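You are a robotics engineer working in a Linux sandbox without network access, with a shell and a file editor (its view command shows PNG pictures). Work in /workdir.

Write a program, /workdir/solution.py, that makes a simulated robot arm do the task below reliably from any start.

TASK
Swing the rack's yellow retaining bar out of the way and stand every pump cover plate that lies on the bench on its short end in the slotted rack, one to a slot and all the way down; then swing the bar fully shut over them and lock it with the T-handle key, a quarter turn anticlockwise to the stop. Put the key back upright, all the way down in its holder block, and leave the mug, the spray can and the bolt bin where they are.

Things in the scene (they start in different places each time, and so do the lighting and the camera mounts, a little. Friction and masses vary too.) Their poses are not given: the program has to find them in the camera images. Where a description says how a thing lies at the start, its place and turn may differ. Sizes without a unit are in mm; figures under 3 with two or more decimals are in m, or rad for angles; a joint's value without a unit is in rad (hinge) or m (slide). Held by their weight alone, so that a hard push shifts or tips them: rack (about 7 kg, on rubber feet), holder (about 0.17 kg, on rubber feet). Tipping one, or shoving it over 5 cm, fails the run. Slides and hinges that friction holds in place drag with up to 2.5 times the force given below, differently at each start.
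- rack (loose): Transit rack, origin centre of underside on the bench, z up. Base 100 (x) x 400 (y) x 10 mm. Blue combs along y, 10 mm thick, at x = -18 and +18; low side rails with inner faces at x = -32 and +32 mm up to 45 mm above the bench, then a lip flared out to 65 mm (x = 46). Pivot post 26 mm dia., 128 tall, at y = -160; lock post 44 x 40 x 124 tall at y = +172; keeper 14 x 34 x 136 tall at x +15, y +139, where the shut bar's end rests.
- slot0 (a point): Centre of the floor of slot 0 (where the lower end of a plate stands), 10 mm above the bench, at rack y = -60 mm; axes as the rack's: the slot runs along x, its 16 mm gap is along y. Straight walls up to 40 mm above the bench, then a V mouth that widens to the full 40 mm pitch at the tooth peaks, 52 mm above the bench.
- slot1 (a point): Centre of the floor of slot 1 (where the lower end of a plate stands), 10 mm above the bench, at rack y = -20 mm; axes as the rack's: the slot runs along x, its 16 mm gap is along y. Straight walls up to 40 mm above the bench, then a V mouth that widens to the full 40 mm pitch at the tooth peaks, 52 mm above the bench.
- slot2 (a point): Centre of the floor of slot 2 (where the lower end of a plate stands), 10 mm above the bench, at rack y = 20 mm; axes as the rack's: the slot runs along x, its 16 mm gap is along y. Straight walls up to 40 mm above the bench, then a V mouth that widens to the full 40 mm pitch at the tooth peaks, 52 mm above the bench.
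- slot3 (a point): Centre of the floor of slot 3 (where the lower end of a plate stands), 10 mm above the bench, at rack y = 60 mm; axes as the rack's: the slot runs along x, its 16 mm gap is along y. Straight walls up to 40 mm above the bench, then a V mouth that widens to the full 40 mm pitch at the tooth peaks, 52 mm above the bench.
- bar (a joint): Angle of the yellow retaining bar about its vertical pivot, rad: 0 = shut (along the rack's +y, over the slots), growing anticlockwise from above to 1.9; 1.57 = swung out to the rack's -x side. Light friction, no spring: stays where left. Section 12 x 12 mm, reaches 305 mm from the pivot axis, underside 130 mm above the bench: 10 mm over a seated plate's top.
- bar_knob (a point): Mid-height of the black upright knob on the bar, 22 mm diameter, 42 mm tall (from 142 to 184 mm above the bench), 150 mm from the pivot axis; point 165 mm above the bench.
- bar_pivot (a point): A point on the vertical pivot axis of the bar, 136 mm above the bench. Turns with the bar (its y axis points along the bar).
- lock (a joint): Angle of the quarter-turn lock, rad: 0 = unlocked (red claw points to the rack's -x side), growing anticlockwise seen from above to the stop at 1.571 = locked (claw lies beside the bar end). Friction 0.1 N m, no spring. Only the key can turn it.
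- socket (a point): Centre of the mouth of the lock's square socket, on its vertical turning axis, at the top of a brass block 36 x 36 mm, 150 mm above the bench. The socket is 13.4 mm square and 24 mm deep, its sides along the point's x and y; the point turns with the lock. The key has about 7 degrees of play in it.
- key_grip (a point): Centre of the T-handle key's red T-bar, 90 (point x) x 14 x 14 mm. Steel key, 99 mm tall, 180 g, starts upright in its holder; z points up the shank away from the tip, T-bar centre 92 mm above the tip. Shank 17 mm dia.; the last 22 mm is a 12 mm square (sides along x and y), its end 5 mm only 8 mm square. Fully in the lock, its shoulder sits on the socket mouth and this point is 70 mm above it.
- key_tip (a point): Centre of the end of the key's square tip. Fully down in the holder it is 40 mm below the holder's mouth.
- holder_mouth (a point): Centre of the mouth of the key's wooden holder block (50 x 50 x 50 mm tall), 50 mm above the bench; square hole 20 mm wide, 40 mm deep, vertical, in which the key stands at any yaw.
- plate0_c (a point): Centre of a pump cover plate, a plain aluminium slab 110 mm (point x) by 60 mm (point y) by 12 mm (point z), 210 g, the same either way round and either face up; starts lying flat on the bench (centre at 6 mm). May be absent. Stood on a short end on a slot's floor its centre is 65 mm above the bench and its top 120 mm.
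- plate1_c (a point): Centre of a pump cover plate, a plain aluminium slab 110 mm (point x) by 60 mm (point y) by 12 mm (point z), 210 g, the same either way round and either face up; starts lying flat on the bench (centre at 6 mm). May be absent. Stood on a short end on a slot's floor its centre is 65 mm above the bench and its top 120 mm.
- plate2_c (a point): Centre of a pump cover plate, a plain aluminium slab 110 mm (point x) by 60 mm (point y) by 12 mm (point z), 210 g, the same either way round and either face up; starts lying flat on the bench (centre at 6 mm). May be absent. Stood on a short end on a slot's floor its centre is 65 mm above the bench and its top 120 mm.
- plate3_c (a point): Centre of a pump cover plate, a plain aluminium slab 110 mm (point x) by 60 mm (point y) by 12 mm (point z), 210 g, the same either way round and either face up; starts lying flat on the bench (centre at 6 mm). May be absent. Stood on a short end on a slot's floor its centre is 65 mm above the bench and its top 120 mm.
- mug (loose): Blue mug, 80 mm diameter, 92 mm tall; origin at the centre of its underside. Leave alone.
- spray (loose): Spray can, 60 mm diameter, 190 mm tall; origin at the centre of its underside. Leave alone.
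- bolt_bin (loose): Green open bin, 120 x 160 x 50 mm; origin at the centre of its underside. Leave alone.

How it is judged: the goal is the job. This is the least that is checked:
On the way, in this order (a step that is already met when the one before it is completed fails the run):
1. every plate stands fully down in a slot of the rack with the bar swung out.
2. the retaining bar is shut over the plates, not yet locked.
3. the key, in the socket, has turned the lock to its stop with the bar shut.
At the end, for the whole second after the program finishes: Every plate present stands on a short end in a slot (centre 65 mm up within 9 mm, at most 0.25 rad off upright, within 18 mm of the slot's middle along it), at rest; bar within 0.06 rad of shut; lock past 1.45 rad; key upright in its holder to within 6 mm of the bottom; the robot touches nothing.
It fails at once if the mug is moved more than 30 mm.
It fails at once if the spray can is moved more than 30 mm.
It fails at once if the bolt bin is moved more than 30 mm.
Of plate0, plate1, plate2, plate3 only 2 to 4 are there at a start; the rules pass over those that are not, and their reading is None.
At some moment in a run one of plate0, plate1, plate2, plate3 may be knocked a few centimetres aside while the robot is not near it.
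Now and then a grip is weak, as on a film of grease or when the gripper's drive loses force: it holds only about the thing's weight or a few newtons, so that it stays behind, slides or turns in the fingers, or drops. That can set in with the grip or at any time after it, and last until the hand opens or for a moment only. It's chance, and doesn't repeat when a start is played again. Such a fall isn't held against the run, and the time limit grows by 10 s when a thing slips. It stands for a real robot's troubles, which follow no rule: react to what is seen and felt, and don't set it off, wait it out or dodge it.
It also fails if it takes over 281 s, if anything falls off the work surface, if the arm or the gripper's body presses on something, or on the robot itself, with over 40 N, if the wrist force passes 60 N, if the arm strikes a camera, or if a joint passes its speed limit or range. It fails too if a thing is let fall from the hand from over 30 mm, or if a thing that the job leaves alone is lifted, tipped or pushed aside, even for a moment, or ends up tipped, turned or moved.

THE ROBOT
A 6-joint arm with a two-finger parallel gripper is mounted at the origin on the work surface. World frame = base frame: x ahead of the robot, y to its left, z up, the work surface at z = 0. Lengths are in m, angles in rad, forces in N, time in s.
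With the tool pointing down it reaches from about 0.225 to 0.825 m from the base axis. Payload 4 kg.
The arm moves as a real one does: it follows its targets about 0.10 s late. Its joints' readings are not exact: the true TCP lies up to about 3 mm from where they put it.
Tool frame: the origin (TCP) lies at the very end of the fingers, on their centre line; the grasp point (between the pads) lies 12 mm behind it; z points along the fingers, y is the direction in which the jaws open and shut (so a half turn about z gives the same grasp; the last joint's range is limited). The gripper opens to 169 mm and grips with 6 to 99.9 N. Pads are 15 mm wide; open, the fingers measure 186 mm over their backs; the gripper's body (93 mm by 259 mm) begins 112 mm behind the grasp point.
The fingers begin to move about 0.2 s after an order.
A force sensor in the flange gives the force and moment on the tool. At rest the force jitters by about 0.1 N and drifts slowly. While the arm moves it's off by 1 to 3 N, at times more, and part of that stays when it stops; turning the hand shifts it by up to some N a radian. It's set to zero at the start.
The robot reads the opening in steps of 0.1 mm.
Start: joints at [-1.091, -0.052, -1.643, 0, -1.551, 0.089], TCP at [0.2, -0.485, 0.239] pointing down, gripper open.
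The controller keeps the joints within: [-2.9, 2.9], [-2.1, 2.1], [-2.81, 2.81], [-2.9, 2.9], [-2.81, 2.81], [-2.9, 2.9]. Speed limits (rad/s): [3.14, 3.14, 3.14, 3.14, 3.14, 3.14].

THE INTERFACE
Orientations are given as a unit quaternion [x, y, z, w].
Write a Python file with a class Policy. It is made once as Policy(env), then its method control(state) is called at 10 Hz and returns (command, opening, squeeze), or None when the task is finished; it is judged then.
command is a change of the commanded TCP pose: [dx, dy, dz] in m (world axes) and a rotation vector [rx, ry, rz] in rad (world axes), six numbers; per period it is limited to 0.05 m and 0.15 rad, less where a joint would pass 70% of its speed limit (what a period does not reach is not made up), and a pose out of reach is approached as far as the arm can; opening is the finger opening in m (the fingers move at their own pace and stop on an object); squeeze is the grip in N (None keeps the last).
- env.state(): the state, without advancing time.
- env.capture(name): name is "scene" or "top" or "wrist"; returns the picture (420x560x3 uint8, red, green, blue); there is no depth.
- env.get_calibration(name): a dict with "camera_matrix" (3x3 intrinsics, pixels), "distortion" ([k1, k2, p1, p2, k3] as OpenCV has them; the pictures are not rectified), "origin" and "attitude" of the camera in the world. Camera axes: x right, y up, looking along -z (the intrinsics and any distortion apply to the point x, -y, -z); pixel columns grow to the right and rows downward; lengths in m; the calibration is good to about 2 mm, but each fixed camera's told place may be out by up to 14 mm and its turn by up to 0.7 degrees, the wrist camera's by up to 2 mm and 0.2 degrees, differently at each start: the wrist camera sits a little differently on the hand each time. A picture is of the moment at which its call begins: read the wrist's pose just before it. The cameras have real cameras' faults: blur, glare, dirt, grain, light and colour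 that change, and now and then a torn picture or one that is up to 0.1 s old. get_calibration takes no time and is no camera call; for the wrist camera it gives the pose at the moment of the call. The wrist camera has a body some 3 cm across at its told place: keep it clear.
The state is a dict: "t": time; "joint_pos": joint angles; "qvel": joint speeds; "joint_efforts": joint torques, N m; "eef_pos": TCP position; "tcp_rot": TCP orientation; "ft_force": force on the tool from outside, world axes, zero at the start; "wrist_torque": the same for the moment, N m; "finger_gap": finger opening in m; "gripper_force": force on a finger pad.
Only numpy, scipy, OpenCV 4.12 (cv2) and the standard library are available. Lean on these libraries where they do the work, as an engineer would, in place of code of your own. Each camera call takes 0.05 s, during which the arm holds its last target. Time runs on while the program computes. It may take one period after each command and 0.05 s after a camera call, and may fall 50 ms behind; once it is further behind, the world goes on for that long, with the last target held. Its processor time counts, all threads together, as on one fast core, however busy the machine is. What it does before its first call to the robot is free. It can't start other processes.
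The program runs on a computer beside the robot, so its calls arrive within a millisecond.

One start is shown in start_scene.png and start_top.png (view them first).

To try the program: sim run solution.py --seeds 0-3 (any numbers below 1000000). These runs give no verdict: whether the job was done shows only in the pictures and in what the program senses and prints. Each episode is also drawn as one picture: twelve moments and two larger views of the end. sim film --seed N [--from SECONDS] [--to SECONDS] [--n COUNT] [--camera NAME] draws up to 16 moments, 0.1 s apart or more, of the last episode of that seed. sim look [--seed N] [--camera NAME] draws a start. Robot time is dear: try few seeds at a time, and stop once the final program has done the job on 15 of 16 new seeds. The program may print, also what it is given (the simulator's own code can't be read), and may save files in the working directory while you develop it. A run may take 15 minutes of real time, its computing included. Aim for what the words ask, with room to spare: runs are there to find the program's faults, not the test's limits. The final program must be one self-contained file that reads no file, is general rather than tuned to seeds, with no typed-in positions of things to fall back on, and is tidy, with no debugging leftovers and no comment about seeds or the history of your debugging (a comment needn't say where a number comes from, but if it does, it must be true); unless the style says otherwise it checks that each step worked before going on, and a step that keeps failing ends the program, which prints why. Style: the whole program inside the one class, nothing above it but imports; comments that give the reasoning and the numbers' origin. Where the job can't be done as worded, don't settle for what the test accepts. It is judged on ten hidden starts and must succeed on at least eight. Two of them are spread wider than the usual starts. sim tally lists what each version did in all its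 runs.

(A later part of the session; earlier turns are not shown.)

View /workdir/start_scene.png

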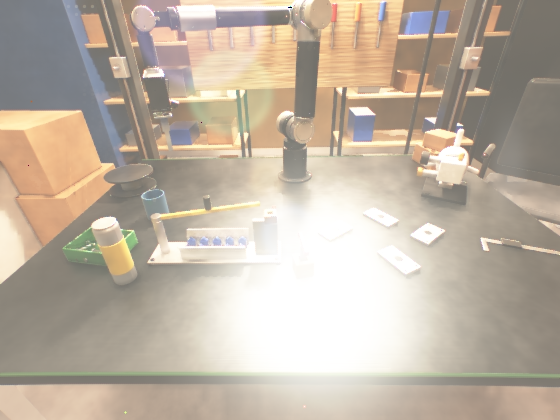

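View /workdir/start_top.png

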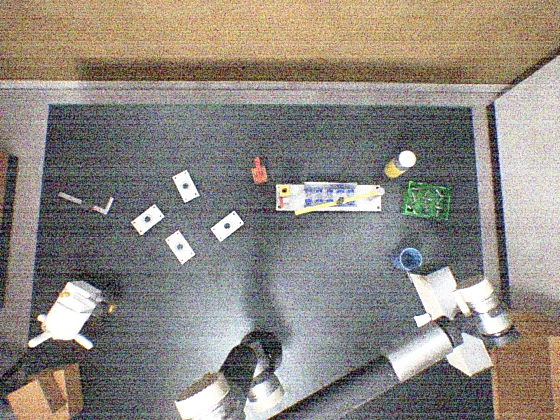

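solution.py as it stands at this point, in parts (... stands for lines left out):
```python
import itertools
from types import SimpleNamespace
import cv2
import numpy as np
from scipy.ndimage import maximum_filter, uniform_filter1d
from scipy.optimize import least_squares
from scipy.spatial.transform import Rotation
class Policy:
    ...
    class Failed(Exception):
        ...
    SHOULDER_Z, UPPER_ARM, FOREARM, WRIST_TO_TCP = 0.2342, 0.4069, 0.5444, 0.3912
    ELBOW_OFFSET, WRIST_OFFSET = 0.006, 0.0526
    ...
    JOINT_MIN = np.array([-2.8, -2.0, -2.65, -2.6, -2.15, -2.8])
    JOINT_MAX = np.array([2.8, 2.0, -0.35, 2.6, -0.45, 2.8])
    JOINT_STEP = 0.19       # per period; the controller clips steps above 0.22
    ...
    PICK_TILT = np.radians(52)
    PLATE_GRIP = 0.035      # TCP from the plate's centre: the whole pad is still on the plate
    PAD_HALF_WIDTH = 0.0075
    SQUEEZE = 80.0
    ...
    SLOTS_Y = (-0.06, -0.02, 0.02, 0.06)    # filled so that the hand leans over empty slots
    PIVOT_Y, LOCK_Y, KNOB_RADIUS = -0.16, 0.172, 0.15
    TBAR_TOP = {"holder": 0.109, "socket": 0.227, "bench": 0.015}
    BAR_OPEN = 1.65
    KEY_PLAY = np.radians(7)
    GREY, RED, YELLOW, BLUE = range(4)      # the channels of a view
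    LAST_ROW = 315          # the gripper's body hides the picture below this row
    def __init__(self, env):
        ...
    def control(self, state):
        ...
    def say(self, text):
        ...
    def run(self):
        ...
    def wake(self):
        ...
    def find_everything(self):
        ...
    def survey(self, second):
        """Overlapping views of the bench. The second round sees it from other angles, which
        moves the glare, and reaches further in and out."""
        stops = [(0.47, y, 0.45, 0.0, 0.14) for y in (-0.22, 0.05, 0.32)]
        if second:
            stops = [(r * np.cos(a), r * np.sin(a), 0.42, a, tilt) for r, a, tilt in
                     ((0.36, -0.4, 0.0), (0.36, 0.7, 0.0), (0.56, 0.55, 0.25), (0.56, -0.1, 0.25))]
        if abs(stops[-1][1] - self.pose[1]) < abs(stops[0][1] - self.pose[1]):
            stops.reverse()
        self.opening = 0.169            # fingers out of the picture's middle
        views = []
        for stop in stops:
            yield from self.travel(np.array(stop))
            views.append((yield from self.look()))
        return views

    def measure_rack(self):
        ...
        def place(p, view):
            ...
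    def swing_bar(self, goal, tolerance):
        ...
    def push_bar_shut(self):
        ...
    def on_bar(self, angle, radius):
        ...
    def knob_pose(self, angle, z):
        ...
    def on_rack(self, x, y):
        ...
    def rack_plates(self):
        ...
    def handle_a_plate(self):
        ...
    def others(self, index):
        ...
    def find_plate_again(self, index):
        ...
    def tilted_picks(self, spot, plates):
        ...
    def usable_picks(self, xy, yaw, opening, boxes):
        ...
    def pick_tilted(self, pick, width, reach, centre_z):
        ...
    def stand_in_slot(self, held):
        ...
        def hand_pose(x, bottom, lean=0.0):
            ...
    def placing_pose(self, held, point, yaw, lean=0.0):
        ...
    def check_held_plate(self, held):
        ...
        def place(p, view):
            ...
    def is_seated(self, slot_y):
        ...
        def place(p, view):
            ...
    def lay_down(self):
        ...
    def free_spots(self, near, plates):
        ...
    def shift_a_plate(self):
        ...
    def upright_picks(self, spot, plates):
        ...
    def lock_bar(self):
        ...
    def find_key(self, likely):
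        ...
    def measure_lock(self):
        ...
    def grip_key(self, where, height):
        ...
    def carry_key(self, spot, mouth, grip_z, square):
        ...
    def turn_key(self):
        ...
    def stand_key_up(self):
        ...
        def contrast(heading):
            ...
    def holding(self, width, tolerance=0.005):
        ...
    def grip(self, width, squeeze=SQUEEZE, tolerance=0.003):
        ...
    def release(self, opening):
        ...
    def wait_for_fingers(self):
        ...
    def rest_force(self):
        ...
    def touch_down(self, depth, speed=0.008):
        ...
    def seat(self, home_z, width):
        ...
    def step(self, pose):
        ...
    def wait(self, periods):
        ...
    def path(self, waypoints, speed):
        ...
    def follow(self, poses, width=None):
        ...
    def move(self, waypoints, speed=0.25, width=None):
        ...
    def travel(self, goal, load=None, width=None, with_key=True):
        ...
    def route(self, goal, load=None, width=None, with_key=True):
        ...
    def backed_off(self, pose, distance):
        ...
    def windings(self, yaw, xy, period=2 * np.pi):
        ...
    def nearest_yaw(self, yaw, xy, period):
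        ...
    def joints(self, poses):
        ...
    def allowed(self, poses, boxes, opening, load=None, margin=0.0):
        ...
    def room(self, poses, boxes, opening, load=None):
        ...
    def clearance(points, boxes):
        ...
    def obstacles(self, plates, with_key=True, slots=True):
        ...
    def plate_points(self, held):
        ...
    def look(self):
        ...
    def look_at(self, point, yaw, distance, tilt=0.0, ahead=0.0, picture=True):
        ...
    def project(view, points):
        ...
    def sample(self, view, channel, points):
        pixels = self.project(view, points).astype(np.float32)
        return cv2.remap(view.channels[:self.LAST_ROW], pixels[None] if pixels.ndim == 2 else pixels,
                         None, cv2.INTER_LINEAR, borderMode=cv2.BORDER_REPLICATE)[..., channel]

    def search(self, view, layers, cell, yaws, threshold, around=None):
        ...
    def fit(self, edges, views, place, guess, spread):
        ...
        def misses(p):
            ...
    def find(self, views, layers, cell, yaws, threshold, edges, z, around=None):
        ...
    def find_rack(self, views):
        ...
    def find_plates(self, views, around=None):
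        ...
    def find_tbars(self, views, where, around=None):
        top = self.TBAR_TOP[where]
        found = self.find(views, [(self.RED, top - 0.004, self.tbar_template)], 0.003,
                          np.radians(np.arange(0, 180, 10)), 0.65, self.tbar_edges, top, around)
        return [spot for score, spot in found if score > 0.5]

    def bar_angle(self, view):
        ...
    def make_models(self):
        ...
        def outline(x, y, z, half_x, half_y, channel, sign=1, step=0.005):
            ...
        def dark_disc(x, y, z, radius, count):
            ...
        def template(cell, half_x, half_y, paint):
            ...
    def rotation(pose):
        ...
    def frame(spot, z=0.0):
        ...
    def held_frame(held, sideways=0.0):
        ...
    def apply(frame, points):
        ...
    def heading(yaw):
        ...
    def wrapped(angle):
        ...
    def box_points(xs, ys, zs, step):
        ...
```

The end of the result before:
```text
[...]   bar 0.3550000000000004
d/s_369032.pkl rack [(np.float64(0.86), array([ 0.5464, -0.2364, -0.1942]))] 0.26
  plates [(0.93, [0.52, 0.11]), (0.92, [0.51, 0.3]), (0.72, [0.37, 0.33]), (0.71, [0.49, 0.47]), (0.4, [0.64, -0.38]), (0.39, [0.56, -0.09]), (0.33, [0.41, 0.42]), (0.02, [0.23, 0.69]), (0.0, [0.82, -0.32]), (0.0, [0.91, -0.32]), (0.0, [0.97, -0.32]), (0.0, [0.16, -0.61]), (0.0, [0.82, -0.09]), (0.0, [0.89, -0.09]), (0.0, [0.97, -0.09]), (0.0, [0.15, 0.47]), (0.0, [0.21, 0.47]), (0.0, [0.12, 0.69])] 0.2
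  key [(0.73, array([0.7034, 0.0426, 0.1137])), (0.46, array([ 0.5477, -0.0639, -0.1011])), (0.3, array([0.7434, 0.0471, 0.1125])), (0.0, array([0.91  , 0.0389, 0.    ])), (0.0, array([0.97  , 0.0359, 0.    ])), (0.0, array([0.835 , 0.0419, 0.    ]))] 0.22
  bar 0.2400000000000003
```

```bash
cd /workdir; python3 - <<'E'
s=open('solution.py').read()
def rep(a,b):
    global s
    assert s.count(a)==1,(s.count(a),a); s=s.replace(a,b)
rep('''        return [spot for score, spot in found if score > 0.5]
''','''        # The lock's claw is as red but half as long, and colour fringes are long but faint.
        def red_all_along(spot, view):
            line = self.apply(self.frame(spot, top), self.box_points((-0.038, 0.038), (0, 0), (0, 0), 0.004))
            red = self.sample(view, self.RED, line)
            return np.percentile(red, 10) > max(0.4 * red.max(), 0.1 * self.sample(view, self.GREY, line).mean())

        return [spot for score, spot in found
                if score > 0.6 and any(red_all_along(spot, view) for view in views)]
''')
rep('''        return cv2.remap(view.channels[:self.LAST_ROW], pixels[None] if pixels.ndim == 2 else pixels,
                         None, cv2.INTER_LINEAR, borderMode=cv2.BORDER_REPLICATE)[..., channel]''','''        picture = view.channels[:self.LAST_ROW, :, channel]
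        return cv2.remap(picture, pixels[None] if pixels.ndim == 2 else pixels, None, cv2.INTER_LINEAR,
                         borderValue=float(np.median(picture[::8, ::8])))''')
rep("(0.47, y, 0.45, 0.0, 0.14)","(0.47, y, 0.45, 0.0, 0.2)")
open('solution.py','w').write(s)
E
cat > devtail.py <<'E'

import pickle as _pk, traceback as _tb, time as _tm
_Base = Policy
class Policy(_Base):
    def __init__(s, env):
        s.L=[]; s.V=[]; s.F=[]; s.id=int(abs(env.get_calibration('top')['origin'][0])*1e6)
        super().__init__(env)
    def control(s, st):
        try: r=super().control(st)
        except Exception: print(_tb.format_exc()); r=None
        g=s.job; names=[]
        while g is not None and hasattr(g,'gi_code'): names.append(g.gi_code.co_name); g=g.gi_yieldfrom
        s.L.append((st,None if s.pose is None else s.pose.copy(),'/'.join(names[1:]),s.opening))
        if r is None:
            print('log',s.id,'mount',s.mount_error.round(4))
            _pk.dump((s.L,s.V,s.F,s.rack,s.mount_error),open('/workdir/d/r_%d.pkl'%s.id,'wb'))
        return r
    def look(s):
        cap=s.env.capture; ims=[]
        class E:
            get_calibration=staticmethod(s.env.get_calibration); state=staticmethod(s.env.state)
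            def capture(_,n): ims.append(cap(n)); return ims[-1]
        env=s.env; s.env=E()
        v=yield from super().look()
        s.env=env; v.i=len(s.V)
        s.V.append(dict(t=s.state['t'],im=ims[-1],axes=v.axes,origin=v.origin,matrix=v.matrix,tool=v.tool,who=s.L[-1][2]))
        return v
    def fit(s,edges,views,place,guess,spread):
        p,sc=super().fit(edges,views,place,guess,spread)
        for v in views: s.F.append((v.i,s.project(v,s.apply(place(p,v),edges[:,:3])),sc,p,np.array(guess)))
        return p,sc
E
cat > dev.sh <<'E'
#!/bin/bash
cat solution.py devtail.py > dev.py; sim run dev.py --seeds $1
E
chmod +x dev.sh
cat > show.py <<'E'
import pickle,sys,cv2,numpy as np
np.set_printoptions(precision=4,suppress=True,linewidth=170)
L,V,F,rack,me=pickle.load(open(f'd/r_{sys.argv[1]}.pkl','rb'))
t0,t1=float(sys.argv[2]),float(sys.argv[3]); out=[]
for i,v in enumerate(V):
    if not t0<=v['t']<=t1: continue
    im=np.ascontiguousarray(v['im'][:330,:,::-1]); g=np.log(.35)/np.log(max(np.median(im),5)/255)
    if g<1: im=(255*(im/255)**g).astype('u1')
    fs=sorted([f for f in F if f[0]==i],key=lambda f:-f[2])
    for k,f in enumerate(fs):
        if k==0 or f[2]>.6:
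            for p in f[1]: cv2.circle(im,tuple(np.clip(p,-1e4,1e4).round().astype(int).tolist()),0,(0,255,0) if f[2]>.55 else (255,0,255),1)
    w=[n for n in v['who'].split('/') if n not in('look','wait','look_at')]
    cv2.putText(im,f"{v['t']:.1f} {w[-1]} "+' '.join('%.2f'%f[2] for f in fs[:4]),(3,322),0,.5,(0,255,255),1)
    if fs: print(round(v['t'],1),w[-1],round(fs[0][2],2),fs[0][3],fs[0][3]-fs[0][4])
    out.append(im)
while len(out)%4: out.append(out[0]*0)
cv2.imwrite('m.png',np.vstack([np.hstack(out[i:i+4]) for i in range(0,len(out),4)]))
E
cat > tr.py <<'E'
import pickle,sys,numpy as np
np.set_printoptions(precision=1,suppress=True,linewidth=170,floatmode='fixed')
L,V,F,rack,me=pickle.load(open(f'd/r_{sys.argv[1]}.pkl','rb'))
t0,t1=float(sys.argv[2]),float(sys.argv[3])
for st,p,n,o in L:
    if t0<=st['t']<=t1 and p is not None and (len(sys.argv)<5 or any(k in n for k in sys.argv[4].split(','))): print('%.1f'%st['t'],st['eef_pos']*1e3,(p[:3]-st['eef_pos'])*1e3,np.degrees(p[3:]),'F',st['ft_force'],'Tz %.2f gap %.1f gf %.0f'%(st['wrist_torque'][2],st['finger_gap']*1e3,st['gripper_force']),'/'.join(n.split('/')[-3:]))
E
./dev.sh 1
```

```text
seed 1: ran (129.44 s, 0.94 s of it while the program computed)
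  peaks (forces smoothed over 0.04 s; joint_speed as a share of its limit): {'wrist_N': 16.64, 'joint_speed': 0.52}
  printed:
      10.4 s  rack at [ 0.618 -0.152  0.177], key at [ 0.714  0.014 -0.086], 3 plates
      16.8 s  bar at 1.645 rad
      23.9 s  the plate has shifted in the hand
      28.0 s  the plate has shifted in the hand
      35.8 s  plate 1 stands in its slot
      42.3 s  the plate has shifted in the hand
      44.7 s  the plate has shifted in the hand
      52.5 s  plate 2 stands in its slot
      56.2 s  the plate has moved
      58.2 s  turning a plate that cannot be taken as it lies
      71.9 s  the plate has shifted in the hand
      75.5 s  the plate has shifted in the hand
      83.3 s  plate 3 stands in its slot
      98.8 s  bar at 0.010 rad
     101.8 s  lock at 0.05 rad
     128.0 s  lock at 1.58 rad
     128.0 s  done
    log 341632 mount [ 0.002   0.0017 -0.0001]
seed 1 drawn, picture: /workdir/pics/film_11_1.png
1 run
```

```bash
cd /workdir; python3 show.py 341632 7 130
```

View /workdir/m.png

View /workdir/pics/film_11_1.png

```bash
cd /workdir; python3 tr.py 341632 20 34 touch,seat,grip; python3 tr.py 341632 92 97 push;  python3 tr.py 341632 103 124 seat,turn_key,grip_key/grip
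```

```text
8.4 measure_rack 0.78 [ 0.6178 -0.1518  0.1774  0.002   0.0017 -0.0001] [ 0.001  -0.0026 -0.0009  0.002   0.0017 -0.0001]
10.4 measure_rack 0.78 [ 0.6178 -0.1518  0.1774  0.002   0.0017 -0.0001] [ 0.001  -0.0026 -0.0009  0.002   0.0017 -0.0001]
19.9 find_plate_again 0.88 [0.4852 0.4486 2.5879] [0.     0.0026 0.0746]
23.9 check_held_plate 0.77 [0.0194 0.0316 0.6648 0.0001] [-0.0056 -0.0002  0.0015  0.0001]
28.0 check_held_plate 0.79 [0.0211 0.0256 0.6605 0.0008] [ 0.0017 -0.0059 -0.0042  0.0008]
35.8 is_seated 0.89 [ 0.0003  0.0004  0.0004 -0.0158  0.0028] [ 0.0003  0.0004  0.0004 -0.0158  0.0028]
38.3 find_plate_again 0.88 [0.3504 0.2756 2.9491] [ 0.0001 -0.0016  0.0169]
42.3 check_held_plate 0.77 [0.0154 0.0338 0.606  0.0004] [-0.0053  0.0074 -0.0572  0.0004]
44.7 check_held_plate 0.71 [0.0174 0.0274 0.6102 0.001 ] [ 0.0062 -0.0079  0.1242  0.001 ]
52.5 is_seated 0.87 [ 0.0001  0.0004  0.0003 -0.0133  0.0019] [ 0.0001  0.0004  0.0003 -0.0133  0.0019]
56.2 find_plate_again 0.74 [0.4846 0.3527 0.0633] [-0.0017  0.0019  0.0633]
58.2 find_plate_again 0.96 [0.4873 0.3522 0.0614] [ 0.0027 -0.0004  0.0614]
68.0 find_plate_again 0.88 [0.4994 0.3507 2.7072] [-0.0006  0.0007 -0.0156]
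71.9 check_held_plate 0.76 [0.0195 0.032  0.6703 0.0001] [-0.0054  0.0002  0.0071  0.0001]
75.5 check_held_plate 0.72 [0.0215 0.0261 0.6675 0.0007] [-0.002  -0.0123 -0.0028  0.0007]
83.3 is_seated 0.92 [ 0.0002  0.0006  0.0005 -0.0159 -0.0022] [ 0.0002  0.0006  0.0005 -0.0159 -0.0022]
85.7 survey 0.51 [ 0.6246 -0.2987  1.7651] [0.0042 0.0026 0.0896]
87.2 survey 0.5 [ 0.5741 -0.012   1.756 ] [0.001  0.0012 0.0805]
88.8 survey 0.4 [0.5828 0.0164 0.1876] [-0.0031 -0.0027 -0.0218]
100.6 find_key 1.0 [ 0.7166  0.0118 -0.0827] [-0.0001  0.0005 -0.0827]
101.8 measure_lock 0.98 [0.5868 0.0181 0.2273] [-0.0006  0.0006  0.1499]
126.8 find_key 1.0 [ 0.7147  0.0113 -0.0826] [-0.0005 -0.0003 -0.0826]
128.0 measure_lock 0.95 [0.5868 0.0179 1.7548] [-0.0006  0.0004  0.1574]
```

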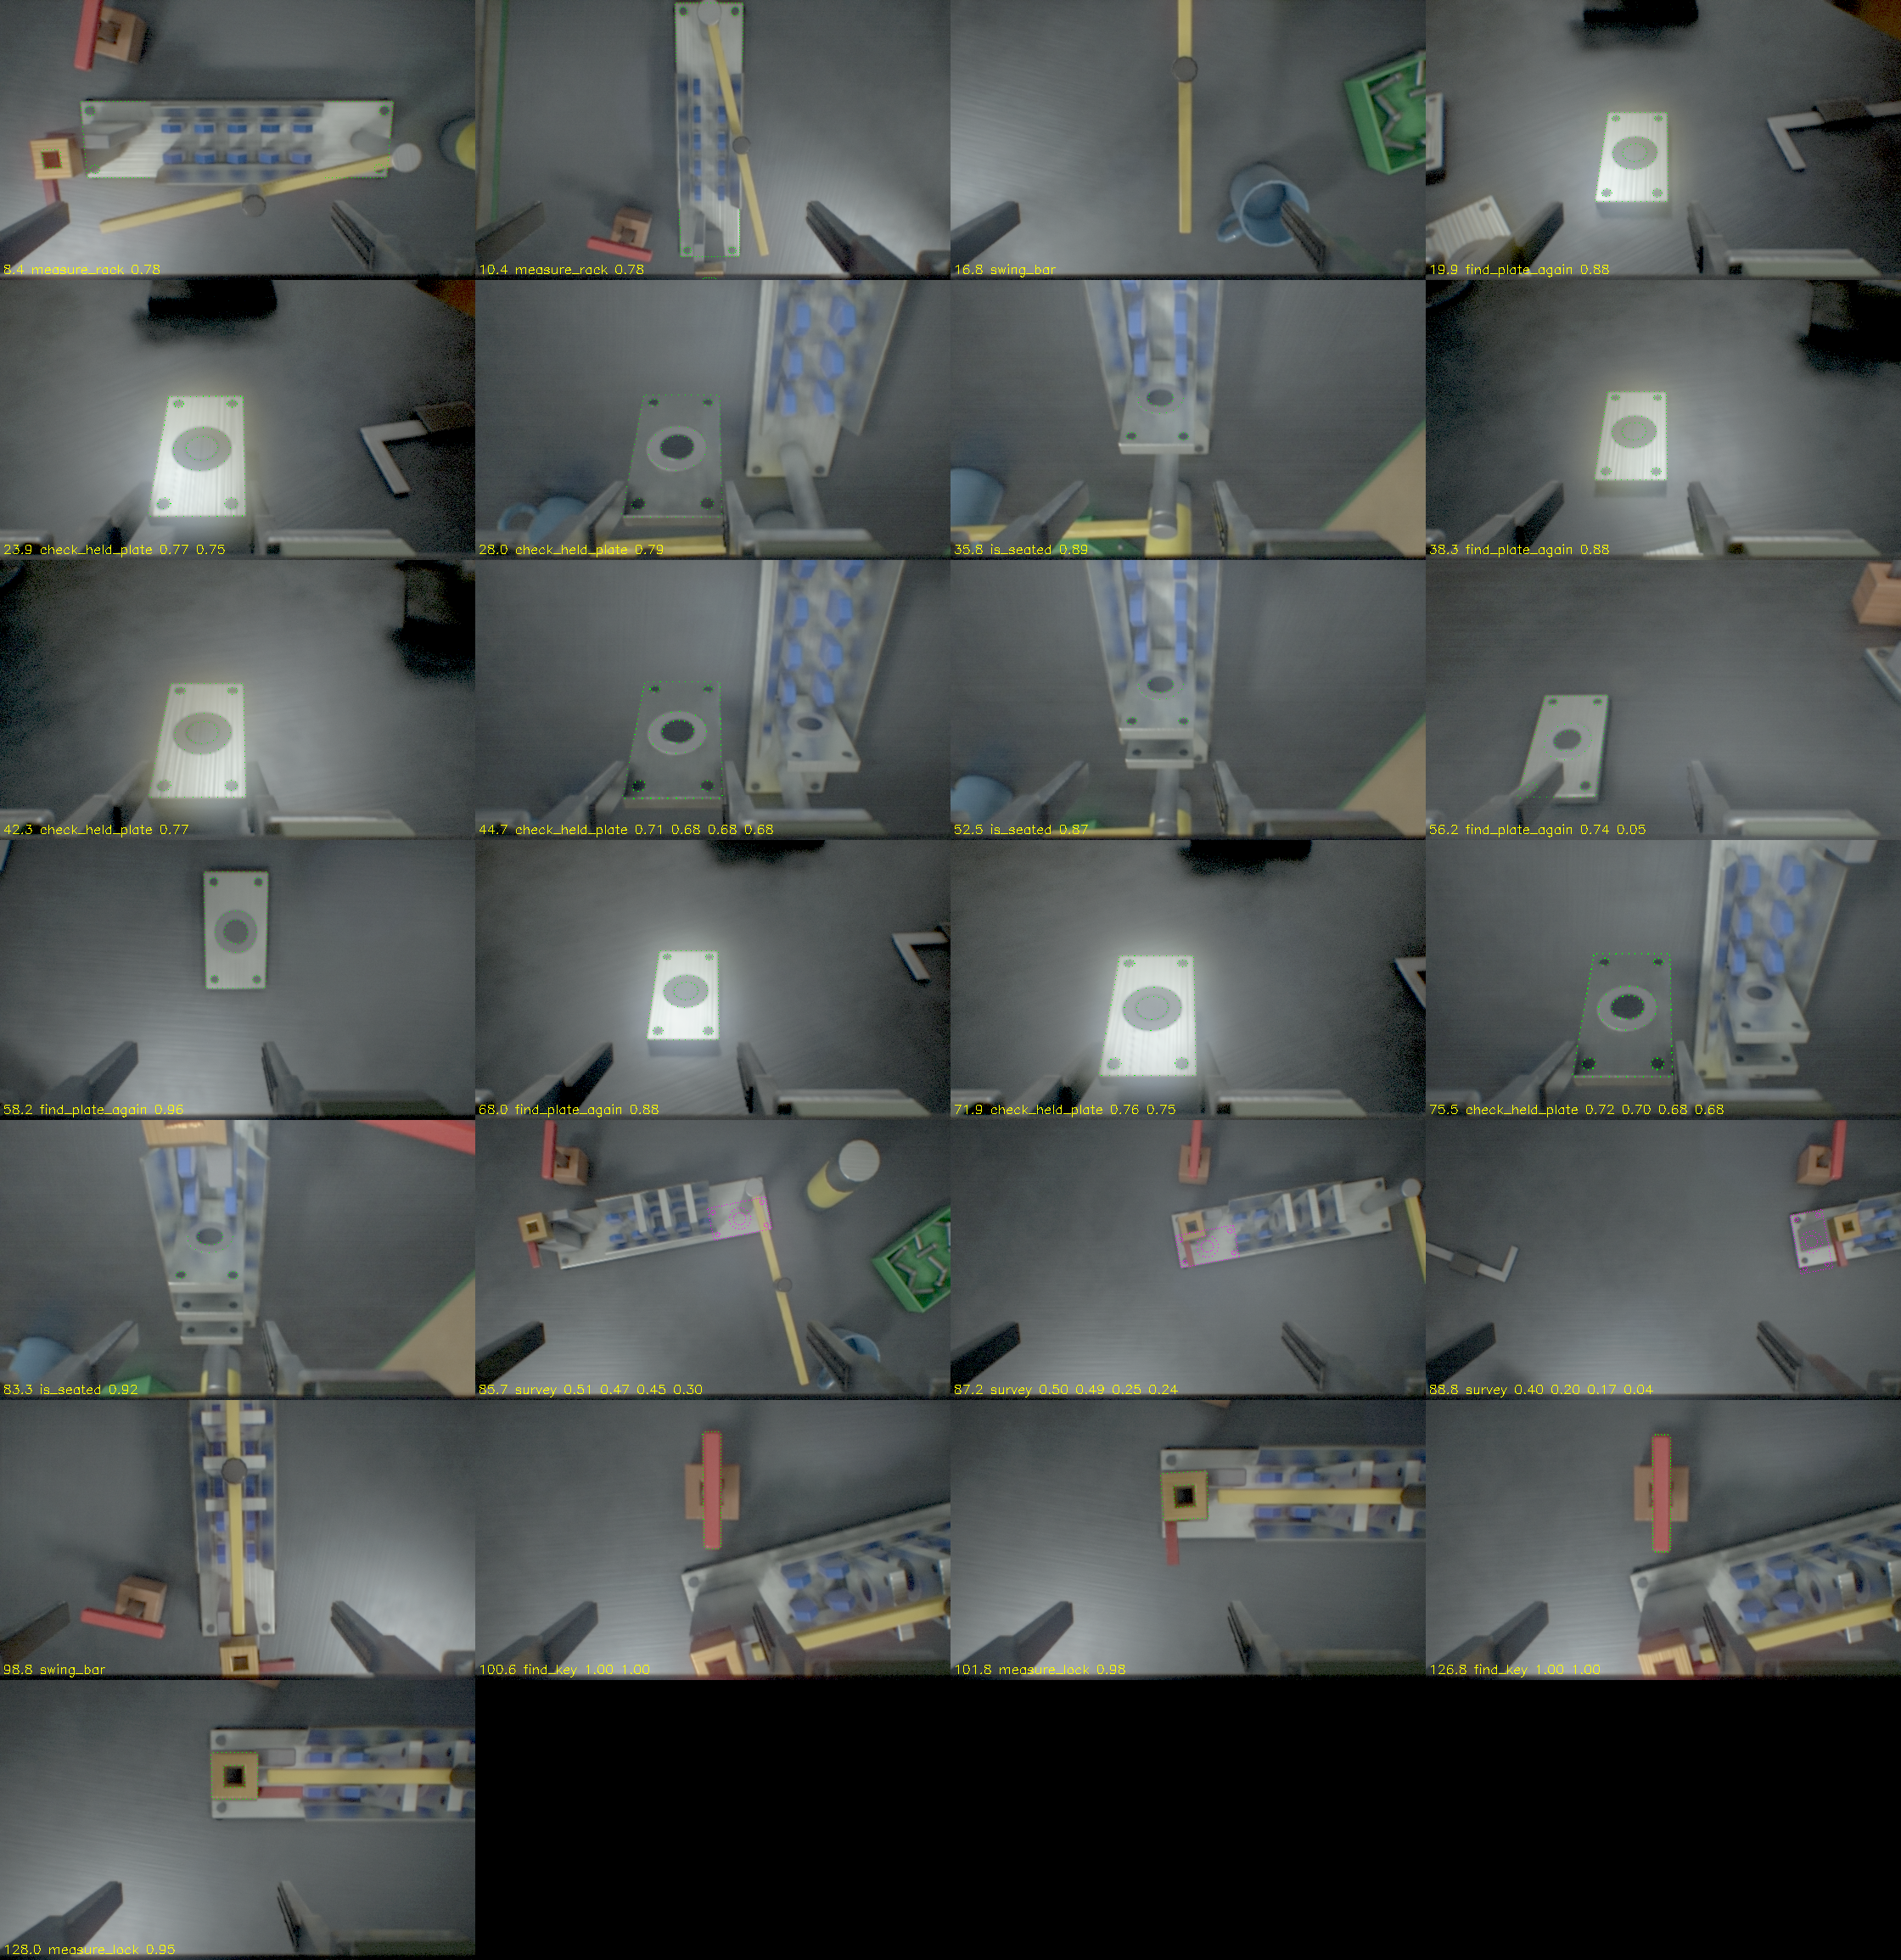

